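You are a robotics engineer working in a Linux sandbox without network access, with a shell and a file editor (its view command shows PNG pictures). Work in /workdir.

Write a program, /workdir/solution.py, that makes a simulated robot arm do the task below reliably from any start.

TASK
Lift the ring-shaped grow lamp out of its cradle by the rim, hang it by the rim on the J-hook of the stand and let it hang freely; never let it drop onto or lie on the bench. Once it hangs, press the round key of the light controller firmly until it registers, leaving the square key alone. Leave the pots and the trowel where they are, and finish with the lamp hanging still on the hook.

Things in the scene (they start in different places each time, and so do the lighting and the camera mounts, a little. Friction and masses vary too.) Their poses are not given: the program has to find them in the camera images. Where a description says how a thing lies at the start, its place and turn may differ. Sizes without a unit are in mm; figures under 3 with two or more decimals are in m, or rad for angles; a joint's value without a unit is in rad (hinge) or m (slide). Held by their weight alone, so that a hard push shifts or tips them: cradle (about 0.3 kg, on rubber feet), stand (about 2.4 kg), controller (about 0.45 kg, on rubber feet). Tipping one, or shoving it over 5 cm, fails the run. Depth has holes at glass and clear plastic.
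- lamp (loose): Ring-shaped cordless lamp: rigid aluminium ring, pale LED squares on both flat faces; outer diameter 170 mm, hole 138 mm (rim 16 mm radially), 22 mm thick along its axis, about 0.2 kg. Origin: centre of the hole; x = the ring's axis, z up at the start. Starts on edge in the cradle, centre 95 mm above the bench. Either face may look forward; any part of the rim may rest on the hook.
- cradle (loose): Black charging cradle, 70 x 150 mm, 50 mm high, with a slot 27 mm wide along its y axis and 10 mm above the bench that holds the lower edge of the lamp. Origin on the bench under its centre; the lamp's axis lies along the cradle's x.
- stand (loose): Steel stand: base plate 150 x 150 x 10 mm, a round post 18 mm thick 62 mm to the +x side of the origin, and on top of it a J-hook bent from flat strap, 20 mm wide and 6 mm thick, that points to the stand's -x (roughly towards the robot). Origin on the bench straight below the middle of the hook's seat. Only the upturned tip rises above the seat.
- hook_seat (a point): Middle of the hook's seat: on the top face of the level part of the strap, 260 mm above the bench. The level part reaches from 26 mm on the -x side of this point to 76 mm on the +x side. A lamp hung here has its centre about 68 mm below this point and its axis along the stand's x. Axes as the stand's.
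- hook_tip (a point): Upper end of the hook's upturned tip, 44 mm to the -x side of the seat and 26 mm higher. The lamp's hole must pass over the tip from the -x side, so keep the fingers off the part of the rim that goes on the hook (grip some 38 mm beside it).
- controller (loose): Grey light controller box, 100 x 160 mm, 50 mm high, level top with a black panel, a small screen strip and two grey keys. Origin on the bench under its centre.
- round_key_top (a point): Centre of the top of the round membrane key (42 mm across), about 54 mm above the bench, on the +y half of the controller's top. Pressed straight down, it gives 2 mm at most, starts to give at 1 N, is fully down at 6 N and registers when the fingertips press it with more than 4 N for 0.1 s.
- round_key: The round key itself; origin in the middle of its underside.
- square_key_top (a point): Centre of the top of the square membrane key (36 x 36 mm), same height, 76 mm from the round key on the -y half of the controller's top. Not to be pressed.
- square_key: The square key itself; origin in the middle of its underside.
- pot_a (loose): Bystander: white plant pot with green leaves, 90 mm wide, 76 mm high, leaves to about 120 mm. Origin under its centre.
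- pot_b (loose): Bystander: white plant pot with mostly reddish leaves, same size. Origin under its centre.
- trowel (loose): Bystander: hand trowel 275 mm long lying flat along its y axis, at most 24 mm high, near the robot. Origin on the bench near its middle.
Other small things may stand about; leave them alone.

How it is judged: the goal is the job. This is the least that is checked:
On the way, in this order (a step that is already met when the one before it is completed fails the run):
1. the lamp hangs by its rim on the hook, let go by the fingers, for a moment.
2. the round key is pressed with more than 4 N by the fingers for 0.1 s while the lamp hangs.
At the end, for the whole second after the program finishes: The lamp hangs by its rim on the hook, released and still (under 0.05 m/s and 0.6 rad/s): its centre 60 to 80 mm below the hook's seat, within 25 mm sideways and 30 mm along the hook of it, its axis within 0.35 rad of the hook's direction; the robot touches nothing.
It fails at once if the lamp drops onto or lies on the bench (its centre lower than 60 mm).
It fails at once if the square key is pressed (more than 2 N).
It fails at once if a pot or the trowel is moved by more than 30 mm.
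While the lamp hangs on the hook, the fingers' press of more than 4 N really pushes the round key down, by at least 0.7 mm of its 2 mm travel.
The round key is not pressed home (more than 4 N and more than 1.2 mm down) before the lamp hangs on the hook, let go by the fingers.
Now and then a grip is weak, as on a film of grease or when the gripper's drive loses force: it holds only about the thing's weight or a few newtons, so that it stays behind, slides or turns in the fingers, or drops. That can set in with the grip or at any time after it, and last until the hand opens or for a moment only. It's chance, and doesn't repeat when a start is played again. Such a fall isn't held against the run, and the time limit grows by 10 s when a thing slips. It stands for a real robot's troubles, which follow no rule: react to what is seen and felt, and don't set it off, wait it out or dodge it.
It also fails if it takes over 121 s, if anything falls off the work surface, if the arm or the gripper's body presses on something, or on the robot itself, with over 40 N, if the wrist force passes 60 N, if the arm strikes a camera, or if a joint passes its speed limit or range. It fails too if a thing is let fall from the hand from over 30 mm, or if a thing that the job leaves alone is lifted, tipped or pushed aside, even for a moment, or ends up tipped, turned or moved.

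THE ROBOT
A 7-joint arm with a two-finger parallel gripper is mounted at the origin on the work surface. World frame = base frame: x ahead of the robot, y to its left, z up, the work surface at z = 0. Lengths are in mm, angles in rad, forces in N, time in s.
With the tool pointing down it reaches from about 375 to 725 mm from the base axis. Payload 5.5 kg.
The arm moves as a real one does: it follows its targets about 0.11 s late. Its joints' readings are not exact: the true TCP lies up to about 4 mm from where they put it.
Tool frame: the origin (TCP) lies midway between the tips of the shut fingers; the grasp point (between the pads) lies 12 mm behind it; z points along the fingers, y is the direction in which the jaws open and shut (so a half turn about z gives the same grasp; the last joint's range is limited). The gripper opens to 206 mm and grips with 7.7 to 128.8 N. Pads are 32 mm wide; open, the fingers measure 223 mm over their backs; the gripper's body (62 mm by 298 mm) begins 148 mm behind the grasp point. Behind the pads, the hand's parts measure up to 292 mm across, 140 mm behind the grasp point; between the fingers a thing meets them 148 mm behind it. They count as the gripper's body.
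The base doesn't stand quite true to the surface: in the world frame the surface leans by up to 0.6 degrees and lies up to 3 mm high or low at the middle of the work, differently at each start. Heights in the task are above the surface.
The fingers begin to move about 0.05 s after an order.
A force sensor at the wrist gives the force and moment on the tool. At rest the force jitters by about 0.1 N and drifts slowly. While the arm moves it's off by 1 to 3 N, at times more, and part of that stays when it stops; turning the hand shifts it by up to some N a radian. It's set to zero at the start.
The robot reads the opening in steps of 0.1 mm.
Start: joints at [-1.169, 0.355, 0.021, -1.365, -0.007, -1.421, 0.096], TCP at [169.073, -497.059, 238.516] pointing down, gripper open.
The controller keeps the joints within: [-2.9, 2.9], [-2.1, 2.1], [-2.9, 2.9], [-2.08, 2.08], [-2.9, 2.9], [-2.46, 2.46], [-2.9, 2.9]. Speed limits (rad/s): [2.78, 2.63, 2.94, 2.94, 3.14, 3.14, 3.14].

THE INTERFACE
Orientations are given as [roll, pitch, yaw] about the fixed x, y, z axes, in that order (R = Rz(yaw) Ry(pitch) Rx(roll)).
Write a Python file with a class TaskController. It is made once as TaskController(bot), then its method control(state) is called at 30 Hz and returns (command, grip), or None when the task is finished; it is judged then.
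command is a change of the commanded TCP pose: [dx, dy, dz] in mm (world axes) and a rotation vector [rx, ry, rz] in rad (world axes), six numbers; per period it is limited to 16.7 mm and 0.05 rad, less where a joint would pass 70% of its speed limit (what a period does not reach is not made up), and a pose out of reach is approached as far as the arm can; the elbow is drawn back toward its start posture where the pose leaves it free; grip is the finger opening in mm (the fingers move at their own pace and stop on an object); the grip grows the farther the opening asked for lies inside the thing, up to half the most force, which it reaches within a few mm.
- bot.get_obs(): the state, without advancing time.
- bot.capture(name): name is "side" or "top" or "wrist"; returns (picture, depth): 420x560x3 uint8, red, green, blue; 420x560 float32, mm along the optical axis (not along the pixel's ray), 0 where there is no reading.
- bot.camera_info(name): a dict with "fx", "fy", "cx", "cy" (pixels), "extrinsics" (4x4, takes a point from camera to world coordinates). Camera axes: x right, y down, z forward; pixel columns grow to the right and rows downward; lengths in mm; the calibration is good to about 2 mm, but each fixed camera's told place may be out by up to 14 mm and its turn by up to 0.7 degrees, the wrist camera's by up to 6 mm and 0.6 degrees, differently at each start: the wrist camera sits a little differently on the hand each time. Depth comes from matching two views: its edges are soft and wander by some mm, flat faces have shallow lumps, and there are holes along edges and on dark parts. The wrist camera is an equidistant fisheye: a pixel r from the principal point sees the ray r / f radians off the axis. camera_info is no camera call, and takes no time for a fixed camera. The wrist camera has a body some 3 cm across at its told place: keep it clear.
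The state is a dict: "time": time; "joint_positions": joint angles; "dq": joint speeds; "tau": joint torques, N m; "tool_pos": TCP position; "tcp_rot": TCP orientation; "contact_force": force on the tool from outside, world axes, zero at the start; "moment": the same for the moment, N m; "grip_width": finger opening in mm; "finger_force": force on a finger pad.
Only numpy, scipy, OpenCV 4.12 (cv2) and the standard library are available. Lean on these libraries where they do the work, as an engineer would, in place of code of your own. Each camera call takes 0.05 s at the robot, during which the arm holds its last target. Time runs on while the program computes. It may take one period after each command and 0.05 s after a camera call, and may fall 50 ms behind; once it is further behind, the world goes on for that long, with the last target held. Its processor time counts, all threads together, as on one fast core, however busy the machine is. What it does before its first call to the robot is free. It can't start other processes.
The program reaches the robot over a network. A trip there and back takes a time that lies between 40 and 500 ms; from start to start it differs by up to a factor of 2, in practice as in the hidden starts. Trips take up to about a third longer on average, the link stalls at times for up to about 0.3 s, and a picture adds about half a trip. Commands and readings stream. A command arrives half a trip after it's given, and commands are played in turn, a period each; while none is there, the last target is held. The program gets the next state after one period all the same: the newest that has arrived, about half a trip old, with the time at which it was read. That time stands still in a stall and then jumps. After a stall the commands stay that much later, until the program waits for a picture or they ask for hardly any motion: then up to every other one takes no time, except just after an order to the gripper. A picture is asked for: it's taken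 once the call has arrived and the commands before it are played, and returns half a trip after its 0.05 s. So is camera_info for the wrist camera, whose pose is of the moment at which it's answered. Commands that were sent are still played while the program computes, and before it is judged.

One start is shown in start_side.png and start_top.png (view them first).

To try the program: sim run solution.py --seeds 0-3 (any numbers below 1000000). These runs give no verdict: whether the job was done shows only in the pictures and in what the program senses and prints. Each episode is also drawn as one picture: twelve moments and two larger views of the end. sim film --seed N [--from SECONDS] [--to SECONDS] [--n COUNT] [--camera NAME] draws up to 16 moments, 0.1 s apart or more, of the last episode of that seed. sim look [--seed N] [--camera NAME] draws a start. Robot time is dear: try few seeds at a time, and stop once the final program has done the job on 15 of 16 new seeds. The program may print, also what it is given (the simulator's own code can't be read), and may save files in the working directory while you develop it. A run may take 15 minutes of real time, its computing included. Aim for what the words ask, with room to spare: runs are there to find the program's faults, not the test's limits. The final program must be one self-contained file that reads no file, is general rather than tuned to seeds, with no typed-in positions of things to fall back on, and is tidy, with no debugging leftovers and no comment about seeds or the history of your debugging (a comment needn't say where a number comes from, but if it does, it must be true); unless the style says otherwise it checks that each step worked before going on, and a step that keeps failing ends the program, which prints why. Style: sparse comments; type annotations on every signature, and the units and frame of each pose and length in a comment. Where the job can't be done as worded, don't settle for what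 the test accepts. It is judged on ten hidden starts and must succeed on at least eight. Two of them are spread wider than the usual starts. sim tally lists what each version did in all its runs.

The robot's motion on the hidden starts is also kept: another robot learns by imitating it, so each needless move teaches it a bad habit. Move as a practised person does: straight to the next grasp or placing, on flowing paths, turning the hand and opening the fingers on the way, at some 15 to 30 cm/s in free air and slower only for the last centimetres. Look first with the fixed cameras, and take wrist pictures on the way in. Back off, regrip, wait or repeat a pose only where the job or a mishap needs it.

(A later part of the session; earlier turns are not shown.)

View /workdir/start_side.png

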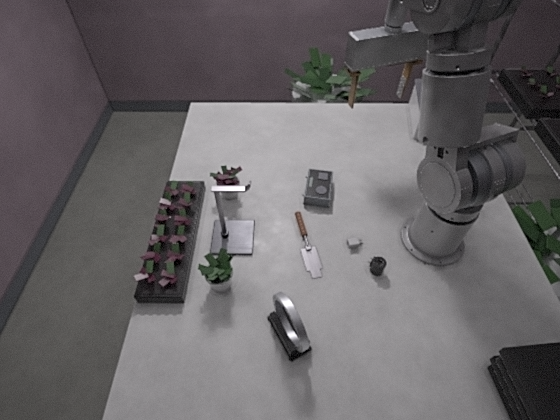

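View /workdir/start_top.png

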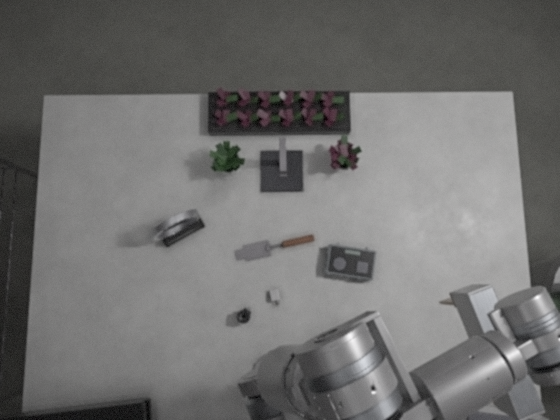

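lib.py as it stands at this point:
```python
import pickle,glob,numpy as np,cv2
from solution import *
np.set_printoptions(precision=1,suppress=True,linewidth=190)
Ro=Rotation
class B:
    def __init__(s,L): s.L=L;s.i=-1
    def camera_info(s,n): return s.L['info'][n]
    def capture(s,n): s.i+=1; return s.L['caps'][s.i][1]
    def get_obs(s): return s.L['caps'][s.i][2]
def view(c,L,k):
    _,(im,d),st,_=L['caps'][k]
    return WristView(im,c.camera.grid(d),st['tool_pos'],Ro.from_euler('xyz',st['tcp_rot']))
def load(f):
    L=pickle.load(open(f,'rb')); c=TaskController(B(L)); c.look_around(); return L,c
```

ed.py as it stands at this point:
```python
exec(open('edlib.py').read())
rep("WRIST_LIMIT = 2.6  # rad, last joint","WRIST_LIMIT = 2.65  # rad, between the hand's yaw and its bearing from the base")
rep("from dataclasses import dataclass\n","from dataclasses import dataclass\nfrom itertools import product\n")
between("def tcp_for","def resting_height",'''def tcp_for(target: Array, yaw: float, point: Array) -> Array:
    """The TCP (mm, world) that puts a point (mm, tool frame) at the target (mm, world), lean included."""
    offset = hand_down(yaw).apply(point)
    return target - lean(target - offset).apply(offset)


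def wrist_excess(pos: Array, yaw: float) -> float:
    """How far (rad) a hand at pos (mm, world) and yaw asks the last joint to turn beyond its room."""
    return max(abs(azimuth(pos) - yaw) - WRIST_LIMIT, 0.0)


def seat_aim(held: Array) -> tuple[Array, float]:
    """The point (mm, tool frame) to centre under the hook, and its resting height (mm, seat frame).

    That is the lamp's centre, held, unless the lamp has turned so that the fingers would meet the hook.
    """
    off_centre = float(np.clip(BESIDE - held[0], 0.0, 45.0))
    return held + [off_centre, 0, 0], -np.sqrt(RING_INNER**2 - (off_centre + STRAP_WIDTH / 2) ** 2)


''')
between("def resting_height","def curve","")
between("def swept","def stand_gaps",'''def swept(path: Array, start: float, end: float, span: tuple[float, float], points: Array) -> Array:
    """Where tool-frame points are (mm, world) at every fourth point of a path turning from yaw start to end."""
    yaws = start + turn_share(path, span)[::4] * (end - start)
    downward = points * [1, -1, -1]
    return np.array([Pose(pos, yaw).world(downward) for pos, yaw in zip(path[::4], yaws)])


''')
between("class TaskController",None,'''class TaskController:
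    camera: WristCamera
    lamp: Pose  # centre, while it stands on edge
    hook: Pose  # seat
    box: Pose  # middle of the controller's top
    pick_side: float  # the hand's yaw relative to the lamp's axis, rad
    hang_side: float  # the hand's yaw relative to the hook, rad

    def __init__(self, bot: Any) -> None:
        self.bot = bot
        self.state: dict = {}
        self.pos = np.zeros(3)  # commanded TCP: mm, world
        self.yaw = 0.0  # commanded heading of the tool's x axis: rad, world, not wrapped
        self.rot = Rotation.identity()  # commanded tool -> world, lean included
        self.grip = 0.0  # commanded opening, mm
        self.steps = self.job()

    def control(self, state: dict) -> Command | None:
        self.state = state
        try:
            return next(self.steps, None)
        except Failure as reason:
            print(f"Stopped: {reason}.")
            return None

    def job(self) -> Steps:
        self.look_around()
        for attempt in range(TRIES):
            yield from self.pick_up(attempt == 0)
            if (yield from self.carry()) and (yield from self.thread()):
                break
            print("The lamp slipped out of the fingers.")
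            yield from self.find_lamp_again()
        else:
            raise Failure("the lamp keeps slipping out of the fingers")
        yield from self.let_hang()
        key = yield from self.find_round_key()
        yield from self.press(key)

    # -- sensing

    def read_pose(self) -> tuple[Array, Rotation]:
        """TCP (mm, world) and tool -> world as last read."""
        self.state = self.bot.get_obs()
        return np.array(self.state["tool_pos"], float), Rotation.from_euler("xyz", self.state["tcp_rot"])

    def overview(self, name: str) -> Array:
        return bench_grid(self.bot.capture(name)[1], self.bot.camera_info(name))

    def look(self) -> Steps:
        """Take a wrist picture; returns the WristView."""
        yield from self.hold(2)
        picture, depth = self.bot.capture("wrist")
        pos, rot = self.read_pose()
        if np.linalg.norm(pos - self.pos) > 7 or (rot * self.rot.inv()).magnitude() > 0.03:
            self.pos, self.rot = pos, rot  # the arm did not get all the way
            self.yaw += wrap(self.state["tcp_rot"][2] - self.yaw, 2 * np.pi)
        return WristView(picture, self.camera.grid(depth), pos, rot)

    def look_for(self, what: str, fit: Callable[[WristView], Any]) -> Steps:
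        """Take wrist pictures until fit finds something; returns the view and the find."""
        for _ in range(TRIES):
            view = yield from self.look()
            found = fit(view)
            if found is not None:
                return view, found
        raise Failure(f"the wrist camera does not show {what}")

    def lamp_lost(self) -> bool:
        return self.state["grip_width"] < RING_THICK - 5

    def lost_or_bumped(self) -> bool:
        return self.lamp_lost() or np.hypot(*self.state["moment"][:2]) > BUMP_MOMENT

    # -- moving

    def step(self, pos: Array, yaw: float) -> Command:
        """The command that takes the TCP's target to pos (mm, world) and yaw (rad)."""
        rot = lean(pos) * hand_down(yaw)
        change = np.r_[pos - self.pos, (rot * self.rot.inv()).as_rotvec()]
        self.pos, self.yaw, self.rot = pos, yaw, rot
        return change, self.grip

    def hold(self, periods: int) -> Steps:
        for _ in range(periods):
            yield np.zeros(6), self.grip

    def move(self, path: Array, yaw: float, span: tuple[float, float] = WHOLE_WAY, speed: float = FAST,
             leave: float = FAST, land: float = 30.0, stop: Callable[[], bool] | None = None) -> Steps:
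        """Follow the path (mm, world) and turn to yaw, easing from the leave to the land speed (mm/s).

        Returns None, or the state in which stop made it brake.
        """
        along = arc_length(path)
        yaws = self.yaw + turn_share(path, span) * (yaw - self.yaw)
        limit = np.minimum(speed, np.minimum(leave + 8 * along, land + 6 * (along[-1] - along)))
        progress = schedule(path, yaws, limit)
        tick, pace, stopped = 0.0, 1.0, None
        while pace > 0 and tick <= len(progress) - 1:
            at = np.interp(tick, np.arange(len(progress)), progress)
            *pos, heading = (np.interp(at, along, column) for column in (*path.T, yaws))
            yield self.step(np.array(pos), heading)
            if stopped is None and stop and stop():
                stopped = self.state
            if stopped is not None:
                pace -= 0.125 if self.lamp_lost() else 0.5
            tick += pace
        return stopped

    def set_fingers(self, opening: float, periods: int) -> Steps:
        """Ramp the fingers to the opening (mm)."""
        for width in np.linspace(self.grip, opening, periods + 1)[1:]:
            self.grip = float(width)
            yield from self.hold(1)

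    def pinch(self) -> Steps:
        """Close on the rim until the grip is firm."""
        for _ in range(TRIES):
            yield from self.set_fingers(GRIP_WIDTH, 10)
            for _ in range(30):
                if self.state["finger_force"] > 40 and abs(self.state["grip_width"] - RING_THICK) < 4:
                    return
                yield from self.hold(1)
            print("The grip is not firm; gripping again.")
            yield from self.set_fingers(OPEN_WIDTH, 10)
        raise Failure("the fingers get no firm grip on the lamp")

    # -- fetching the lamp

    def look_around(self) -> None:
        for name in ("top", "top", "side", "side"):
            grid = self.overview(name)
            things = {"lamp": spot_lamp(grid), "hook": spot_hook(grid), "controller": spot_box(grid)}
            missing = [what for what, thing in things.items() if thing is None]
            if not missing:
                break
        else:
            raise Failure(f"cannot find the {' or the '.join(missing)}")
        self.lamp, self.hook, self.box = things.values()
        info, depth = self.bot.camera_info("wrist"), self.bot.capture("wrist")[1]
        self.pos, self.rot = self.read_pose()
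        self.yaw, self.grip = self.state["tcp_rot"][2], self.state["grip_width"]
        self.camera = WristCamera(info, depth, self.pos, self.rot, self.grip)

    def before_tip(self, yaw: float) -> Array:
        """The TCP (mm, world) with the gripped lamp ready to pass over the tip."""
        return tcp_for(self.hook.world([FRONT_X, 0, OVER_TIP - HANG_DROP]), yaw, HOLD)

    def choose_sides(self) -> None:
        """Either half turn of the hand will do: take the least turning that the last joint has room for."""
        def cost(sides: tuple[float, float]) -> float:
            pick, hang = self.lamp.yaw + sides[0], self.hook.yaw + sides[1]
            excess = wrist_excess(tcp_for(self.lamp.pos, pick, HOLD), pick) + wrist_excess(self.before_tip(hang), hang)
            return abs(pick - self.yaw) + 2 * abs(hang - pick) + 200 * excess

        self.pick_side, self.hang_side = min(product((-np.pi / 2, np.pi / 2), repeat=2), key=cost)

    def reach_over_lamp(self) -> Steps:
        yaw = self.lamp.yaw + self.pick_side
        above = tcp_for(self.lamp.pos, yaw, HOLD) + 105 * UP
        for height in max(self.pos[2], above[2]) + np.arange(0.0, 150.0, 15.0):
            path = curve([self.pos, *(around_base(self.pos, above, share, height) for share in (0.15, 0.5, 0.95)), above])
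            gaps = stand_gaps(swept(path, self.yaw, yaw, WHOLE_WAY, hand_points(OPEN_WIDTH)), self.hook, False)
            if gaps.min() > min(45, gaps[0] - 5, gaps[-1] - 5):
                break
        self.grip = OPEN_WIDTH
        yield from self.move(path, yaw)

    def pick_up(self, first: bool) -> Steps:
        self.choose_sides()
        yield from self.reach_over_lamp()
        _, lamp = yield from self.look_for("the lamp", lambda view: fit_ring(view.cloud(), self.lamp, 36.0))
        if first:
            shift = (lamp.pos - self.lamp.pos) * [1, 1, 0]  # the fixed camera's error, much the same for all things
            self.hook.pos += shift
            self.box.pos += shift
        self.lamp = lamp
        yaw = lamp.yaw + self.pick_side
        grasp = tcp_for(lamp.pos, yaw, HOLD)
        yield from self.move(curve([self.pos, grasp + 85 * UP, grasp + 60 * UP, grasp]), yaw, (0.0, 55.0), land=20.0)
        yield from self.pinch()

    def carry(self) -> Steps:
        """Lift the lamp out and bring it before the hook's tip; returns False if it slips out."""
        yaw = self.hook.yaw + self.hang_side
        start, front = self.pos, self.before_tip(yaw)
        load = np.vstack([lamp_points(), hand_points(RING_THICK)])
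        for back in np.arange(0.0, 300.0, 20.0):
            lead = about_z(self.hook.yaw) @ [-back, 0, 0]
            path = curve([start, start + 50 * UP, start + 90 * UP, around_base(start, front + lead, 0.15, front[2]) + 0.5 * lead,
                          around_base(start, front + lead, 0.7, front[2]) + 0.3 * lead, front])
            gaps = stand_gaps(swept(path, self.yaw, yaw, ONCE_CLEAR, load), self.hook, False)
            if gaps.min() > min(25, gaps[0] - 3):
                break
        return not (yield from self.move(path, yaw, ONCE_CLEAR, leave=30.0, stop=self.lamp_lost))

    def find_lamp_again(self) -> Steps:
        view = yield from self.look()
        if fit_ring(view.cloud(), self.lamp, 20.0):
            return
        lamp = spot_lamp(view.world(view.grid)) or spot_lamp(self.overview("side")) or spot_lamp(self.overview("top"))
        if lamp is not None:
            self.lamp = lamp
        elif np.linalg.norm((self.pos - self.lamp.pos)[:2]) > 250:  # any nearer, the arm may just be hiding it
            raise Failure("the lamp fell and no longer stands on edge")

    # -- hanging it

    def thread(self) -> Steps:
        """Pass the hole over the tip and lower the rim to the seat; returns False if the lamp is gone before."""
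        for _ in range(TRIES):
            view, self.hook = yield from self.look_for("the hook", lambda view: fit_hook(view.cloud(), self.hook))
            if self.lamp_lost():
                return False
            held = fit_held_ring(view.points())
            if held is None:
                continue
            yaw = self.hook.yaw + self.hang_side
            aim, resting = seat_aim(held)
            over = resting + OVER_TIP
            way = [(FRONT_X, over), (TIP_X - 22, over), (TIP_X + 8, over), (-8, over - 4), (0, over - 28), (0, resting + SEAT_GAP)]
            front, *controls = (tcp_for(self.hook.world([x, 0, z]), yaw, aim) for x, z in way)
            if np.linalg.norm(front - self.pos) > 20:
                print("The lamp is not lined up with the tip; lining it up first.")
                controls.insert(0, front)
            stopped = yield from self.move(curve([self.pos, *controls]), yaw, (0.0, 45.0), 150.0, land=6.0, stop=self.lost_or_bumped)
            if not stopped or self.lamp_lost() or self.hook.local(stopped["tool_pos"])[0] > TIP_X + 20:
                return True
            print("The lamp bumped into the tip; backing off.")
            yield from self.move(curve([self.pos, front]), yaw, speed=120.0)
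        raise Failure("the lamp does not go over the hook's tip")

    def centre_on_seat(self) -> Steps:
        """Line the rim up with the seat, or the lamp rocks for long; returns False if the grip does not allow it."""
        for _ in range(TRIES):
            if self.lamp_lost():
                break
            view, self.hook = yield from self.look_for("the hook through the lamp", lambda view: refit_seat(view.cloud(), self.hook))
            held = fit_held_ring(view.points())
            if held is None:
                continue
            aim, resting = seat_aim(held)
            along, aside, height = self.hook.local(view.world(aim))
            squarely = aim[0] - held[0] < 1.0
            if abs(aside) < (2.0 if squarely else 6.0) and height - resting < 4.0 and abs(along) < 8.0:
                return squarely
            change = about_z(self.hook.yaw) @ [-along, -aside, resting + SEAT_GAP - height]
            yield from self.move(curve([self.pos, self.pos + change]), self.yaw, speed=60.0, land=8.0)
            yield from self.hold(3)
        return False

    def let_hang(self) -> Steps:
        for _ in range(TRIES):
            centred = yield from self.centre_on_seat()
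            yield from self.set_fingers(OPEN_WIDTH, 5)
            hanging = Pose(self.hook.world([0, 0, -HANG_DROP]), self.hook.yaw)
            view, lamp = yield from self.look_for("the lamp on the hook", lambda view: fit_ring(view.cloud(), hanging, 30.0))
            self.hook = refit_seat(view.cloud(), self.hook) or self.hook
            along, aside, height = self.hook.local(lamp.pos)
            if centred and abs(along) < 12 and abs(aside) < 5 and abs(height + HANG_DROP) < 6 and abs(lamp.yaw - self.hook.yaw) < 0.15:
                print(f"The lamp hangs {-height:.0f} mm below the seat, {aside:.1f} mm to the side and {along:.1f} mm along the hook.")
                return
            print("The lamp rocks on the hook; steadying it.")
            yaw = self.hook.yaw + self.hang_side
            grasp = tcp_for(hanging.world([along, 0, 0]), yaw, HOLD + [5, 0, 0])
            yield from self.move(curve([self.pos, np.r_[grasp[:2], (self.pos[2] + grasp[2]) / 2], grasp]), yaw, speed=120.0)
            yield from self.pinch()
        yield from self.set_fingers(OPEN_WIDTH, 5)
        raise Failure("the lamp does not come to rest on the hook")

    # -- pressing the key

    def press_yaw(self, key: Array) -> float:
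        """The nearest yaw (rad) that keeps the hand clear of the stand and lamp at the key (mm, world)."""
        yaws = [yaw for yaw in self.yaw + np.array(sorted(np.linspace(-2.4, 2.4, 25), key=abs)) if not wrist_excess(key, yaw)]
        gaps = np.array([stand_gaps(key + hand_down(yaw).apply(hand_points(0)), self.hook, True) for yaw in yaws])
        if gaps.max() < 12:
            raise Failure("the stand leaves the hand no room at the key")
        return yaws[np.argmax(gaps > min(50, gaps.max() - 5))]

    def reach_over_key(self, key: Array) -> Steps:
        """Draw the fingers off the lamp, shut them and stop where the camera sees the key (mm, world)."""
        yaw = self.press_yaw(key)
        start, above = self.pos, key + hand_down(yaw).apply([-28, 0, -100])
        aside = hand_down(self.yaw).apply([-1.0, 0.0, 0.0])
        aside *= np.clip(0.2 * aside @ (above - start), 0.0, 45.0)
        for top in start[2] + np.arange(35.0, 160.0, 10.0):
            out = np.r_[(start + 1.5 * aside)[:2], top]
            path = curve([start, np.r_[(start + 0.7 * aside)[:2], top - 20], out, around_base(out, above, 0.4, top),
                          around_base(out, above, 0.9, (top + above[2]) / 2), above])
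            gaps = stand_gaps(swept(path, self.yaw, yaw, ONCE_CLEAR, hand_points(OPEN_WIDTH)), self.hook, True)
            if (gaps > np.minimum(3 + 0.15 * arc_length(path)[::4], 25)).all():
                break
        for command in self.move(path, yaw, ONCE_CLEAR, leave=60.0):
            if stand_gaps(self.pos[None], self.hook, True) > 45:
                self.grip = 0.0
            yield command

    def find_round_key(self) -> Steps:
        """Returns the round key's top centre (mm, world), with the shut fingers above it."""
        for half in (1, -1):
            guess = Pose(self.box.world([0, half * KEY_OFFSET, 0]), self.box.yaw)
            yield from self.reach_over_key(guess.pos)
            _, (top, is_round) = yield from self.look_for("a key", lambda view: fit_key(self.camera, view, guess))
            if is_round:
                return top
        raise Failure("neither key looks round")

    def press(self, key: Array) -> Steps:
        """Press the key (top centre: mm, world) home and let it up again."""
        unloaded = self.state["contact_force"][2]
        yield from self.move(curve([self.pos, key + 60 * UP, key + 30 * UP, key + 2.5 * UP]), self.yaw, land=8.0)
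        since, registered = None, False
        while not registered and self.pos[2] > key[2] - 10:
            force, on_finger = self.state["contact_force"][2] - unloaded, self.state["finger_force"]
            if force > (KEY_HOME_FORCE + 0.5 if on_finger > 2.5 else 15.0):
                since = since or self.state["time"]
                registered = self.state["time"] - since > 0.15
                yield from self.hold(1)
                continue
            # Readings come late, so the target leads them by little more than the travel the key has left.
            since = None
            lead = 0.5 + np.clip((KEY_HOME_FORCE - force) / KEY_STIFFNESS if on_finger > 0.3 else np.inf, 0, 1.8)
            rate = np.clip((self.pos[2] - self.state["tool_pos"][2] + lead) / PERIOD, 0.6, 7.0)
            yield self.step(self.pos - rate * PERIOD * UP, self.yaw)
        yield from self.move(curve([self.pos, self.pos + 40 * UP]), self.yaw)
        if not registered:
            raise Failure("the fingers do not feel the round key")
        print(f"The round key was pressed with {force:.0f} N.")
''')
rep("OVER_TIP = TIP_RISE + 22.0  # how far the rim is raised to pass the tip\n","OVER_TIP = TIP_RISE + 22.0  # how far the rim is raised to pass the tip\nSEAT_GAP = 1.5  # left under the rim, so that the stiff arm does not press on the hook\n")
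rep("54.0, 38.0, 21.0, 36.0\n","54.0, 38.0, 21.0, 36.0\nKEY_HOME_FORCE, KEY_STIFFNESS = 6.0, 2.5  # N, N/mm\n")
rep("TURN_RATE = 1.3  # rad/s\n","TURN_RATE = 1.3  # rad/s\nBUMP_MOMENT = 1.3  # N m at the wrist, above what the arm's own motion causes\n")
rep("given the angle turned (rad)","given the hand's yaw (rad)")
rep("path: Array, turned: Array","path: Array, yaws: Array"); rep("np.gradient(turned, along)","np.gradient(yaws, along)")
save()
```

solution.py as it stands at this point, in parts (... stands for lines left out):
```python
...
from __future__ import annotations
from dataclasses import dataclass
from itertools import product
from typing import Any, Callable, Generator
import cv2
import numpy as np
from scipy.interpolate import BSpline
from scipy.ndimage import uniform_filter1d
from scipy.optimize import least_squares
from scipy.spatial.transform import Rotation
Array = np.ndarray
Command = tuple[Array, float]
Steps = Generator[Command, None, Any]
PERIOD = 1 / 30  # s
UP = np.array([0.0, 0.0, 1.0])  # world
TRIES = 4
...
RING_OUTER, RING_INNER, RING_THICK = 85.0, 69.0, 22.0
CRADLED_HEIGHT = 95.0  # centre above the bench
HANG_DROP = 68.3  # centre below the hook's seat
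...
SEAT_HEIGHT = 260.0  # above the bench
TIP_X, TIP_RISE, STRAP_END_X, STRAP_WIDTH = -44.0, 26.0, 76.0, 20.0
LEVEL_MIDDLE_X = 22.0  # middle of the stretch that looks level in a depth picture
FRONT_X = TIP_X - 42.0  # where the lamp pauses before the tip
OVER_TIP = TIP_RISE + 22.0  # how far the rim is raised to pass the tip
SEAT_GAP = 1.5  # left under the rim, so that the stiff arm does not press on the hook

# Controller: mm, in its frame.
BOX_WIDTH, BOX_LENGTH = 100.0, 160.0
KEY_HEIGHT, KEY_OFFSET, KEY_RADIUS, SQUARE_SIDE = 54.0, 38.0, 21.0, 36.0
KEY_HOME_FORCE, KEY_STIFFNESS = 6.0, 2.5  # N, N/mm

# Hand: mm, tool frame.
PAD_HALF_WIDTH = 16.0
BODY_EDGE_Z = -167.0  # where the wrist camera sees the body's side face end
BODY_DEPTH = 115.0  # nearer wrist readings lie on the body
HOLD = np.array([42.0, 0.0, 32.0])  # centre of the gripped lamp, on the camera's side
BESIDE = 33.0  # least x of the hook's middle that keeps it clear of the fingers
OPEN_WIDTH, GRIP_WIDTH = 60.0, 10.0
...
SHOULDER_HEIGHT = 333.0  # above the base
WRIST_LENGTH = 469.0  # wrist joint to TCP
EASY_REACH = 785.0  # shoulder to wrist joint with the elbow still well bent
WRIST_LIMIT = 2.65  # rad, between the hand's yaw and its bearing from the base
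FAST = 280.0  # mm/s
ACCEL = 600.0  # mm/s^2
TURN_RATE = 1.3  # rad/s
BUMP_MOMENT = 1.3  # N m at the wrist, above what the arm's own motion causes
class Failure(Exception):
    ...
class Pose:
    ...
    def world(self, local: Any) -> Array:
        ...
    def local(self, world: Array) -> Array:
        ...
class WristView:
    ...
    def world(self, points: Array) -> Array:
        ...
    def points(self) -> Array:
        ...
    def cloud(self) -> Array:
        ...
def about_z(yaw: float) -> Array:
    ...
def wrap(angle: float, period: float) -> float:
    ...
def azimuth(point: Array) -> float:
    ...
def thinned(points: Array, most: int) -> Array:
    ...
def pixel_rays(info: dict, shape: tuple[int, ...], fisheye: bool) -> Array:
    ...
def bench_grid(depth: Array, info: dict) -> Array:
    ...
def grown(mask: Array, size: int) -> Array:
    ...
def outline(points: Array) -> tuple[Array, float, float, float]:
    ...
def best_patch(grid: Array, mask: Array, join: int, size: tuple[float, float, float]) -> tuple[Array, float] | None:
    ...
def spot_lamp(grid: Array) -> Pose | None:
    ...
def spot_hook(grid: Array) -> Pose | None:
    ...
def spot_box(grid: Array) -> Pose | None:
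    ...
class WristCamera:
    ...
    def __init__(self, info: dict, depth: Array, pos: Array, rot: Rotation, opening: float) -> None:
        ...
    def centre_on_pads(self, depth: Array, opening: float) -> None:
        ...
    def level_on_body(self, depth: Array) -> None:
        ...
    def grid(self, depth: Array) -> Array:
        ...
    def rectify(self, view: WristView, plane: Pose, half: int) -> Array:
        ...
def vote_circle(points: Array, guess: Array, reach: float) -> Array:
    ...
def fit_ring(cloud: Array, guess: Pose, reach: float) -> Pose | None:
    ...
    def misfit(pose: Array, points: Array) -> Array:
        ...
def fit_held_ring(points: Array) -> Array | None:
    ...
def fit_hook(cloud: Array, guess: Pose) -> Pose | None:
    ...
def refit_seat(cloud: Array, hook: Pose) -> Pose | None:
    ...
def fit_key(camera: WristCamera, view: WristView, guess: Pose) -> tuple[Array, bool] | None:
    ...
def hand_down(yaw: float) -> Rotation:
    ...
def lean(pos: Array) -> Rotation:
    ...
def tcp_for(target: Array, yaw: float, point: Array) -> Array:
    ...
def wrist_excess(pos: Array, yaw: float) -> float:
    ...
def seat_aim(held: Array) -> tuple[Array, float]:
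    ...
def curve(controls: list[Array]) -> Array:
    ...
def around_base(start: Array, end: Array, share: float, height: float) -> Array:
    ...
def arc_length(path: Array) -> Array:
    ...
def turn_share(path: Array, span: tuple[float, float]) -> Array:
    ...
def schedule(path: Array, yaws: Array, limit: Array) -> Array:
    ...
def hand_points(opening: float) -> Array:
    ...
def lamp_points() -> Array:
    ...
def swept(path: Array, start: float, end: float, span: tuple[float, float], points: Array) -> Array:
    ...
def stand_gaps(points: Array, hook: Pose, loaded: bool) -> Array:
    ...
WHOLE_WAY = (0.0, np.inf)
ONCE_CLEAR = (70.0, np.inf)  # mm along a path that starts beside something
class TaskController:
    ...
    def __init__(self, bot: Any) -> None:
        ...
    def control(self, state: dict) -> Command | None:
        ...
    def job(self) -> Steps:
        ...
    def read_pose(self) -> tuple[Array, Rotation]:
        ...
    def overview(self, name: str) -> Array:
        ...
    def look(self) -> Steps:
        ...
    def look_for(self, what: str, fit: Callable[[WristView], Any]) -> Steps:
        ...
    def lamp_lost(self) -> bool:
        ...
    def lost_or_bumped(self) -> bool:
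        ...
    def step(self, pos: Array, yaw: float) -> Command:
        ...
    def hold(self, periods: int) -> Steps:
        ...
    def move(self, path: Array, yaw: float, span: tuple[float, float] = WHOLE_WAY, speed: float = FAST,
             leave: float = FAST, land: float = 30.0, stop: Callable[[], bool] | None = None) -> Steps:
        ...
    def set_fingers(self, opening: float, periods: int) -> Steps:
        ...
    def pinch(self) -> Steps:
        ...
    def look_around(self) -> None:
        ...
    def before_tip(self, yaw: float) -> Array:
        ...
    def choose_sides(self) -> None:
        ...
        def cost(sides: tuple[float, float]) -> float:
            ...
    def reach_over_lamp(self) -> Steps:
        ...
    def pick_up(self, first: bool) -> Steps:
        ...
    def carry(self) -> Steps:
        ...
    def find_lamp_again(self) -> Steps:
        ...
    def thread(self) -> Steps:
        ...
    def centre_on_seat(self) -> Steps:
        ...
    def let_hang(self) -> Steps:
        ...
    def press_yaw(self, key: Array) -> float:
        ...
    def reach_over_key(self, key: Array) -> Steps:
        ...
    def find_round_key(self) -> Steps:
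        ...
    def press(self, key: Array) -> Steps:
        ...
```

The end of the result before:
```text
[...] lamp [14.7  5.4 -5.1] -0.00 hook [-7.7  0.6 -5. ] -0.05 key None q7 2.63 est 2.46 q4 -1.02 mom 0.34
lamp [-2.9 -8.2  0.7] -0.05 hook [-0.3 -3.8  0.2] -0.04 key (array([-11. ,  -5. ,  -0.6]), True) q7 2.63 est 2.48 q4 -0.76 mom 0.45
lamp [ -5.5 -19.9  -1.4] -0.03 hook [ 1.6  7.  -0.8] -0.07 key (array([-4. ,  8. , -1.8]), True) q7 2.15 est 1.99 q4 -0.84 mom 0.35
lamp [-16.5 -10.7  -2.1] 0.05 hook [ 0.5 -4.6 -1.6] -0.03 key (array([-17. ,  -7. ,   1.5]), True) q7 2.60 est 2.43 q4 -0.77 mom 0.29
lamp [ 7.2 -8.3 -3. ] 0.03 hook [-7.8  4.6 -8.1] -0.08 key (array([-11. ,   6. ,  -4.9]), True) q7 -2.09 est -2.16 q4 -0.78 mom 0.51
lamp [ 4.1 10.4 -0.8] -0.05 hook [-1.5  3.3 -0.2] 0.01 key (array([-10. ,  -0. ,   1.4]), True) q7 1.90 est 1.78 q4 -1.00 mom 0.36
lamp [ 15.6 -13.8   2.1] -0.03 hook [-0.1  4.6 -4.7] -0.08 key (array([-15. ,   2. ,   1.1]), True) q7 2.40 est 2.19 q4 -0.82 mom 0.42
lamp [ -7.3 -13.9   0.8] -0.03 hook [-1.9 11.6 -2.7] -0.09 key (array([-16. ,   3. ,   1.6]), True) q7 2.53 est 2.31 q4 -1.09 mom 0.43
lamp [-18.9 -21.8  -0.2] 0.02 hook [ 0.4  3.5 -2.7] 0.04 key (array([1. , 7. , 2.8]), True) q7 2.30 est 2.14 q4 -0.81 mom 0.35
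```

```bash
cd /workdir; cat > ed.py <<'E'
exec(open('edlib.py').read())
rep("KEY_HEIGHT, KEY_OFFSET, KEY_RADIUS, SQUARE_SIDE = 54.0, 38.0, 21.0, 36.0","KEY_HEIGHT, KEY_RADIUS, SQUARE_SIDE = 54.0, 21.0, 36.0\nROUND_KEY = np.array([-10.0, 38.0, 0.0])  # from the middle of the top")
rep("self.box.world([0, half * KEY_OFFSET, 0])","self.box.world(way_round * ROUND_KEY)"); rep("for half in (1, -1)","for way_round in (1, -1)")
rep("self.lamp, 36.0","self.lamp, 54.0")
save()
E
python3 ed.py
cat > plan_test.py <<'E'
from lib import *
import time
rng=np.random.default_rng(0); res=[]; img=np.full((1200,1600,3),255,np.uint8); n=0
def rp(z,ym,r0,r1):
    a=rng.uniform(-.85,.75); r=rng.uniform(r0,r1); return Pose(np.array([r*np.cos(a),r*np.sin(a),z]),rng.uniform(-ym,ym))
while len(res)<400:
    lamp,hook,box=rp(95,.8,420,690),rp(260,.6,510,715),rp(54,.8,450,680)
    d=lambda a,b:np.linalg.norm((a-b)[:2]); pl=hook.world([25,0,0])
    if d(lamp.pos,pl)<200 or d(box.pos,pl)<165 or d(box.pos,lamp.pos)<170: continue
    c=TaskController(None); c.lamp,c.hook,c.box=lamp,hook,box; c.pos=np.array([169.,-497,238]); c.yaw=-1.243; c.rot=hand_down(c.yaw); c.state={'grip_width':22}
    def run(g,pts,loaded,skip=0):
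        P=[];G=[];M=0;W=0;t=time.process_time();tp=None
        for cmd,_ in g:
            tp=tp or time.process_time()-t
            P.append(c.pos);G.append(stand_gaps(c.pos+c.rot.apply(pts),hook,loaded));M=max(M,np.linalg.norm(cmd[3:]));W=max(W,abs(azimuth(c.pos)-c.yaw))
        P=np.array(P); return P,[min(G),len(P)/30,np.hypot(P[:,0],P[:,1]).min(),P[:,2].max(),M*100,W,tp*1000,arc_length(P)[-1]/np.linalg.norm(P[-1]-P[0])]
    c.choose_sides(); P1,a=run(c.reach_over_lamp(),hand_points(60),False)
    c.step(tcp_for(lamp.pos,c.yaw,HOLD),c.yaw); g0=stand_gaps(c.pos+c.rot.apply(hand_points(60)),hook,False)
    P2,b=run(c.carry(),np.vstack([lamp_points(),hand_points(22)]),False)
    c.step(tcp_for(hook.world([0,0,-67]),c.yaw,HOLD),c.yaw)
    try: P3,k=run(c.reach_over_key(box.world(ROUND_KEY)),hand_points(60),True)
    except Failure as e: print(e,hook.local(box.world(ROUND_KEY))); continue
    res.append(a+b+k+[g0,c.pick_side!=c.hang_side,c.pick_side>0])
    if n<12 and (b[7]>1.25 or k[7]>1.5):
        o=np.array([(n%4)*400+200,(n//4)*400+390]); n+=1; px=lambda P:(o+np.c_[-P[:,1],-P[:,0]]*.4).astype(np.int32)
        for P,col in((P1,(200,0,0)),(P2,(0,150,0)),(P3,(0,0,255)),(hook.world([[-44,0,0],[76,0,0]]),(0,0,0)),(lamp.world([[0,-85,0],[0,85,0]]),(120,120,120))): cv2.polylines(img,[px(P)],False,col,2)
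res=np.array(res,float); print('gap time rmin zmax rot wrist ms detour')
for i,nm in enumerate(['reach','carry','key']):
    print(nm); print(np.percentile(res[:,8*i:8*i+8],[0,2,50,98,100],axis=0))
print(res[:,24].min(),res[:,25:].mean(0)*100); cv2.imwrite('pics/paths.png',img)
E
python3 plan_test.py
```

View /workdir/pics/paths.png

```text
gap time rmin zmax rot wrist ms detour
reach
[[ 43.9   1.4 312.6 238.    0.    0.1   0.9   1. ]
 [ 46.8   1.6 360.2 238.    0.    0.2   1.    1. ]
 [132.    3.  428.2 238.    1.    1.5   1.1   1. ]
 [628.4   4.3 524.9 343.    4.4   2.6   4.3   1.1]
 [787.3   4.5 525.  358.    4.4   2.7   5.    1.2]]
carry
[[  0.    1.6 232.7 271.5   0.    0.2   1.    1.1]
 [  8.    1.7 315.3 271.7   0.    0.7   1.1   1.1]
 [ 24.8   2.6 445.5 271.7   1.4   1.9   1.8   1.2]
 [ 24.8   4.1 584.  271.8   4.4   2.6   8.3   1.4]
 [ 24.9   4.5 624.3 272.6   4.4   2.7   8.7   1.8]]
key
[[  0.    1.6 386.5 257.9   0.    0.4   1.9   1. ]
 [ 11.7   1.7 409.1 258.    0.    0.8   2.    1. ]
 [ 15.7   2.5 514.3 278.4   0.    1.9   3.6   1.2]
 [ 16.2   3.9 652.6 377.5   4.4   2.6   8.9   2.6]
 [ 16.3   4.2 692.9 377.5   4.8   2.7   9.6   3. ]]
0.0 [2.2 9. ]
```

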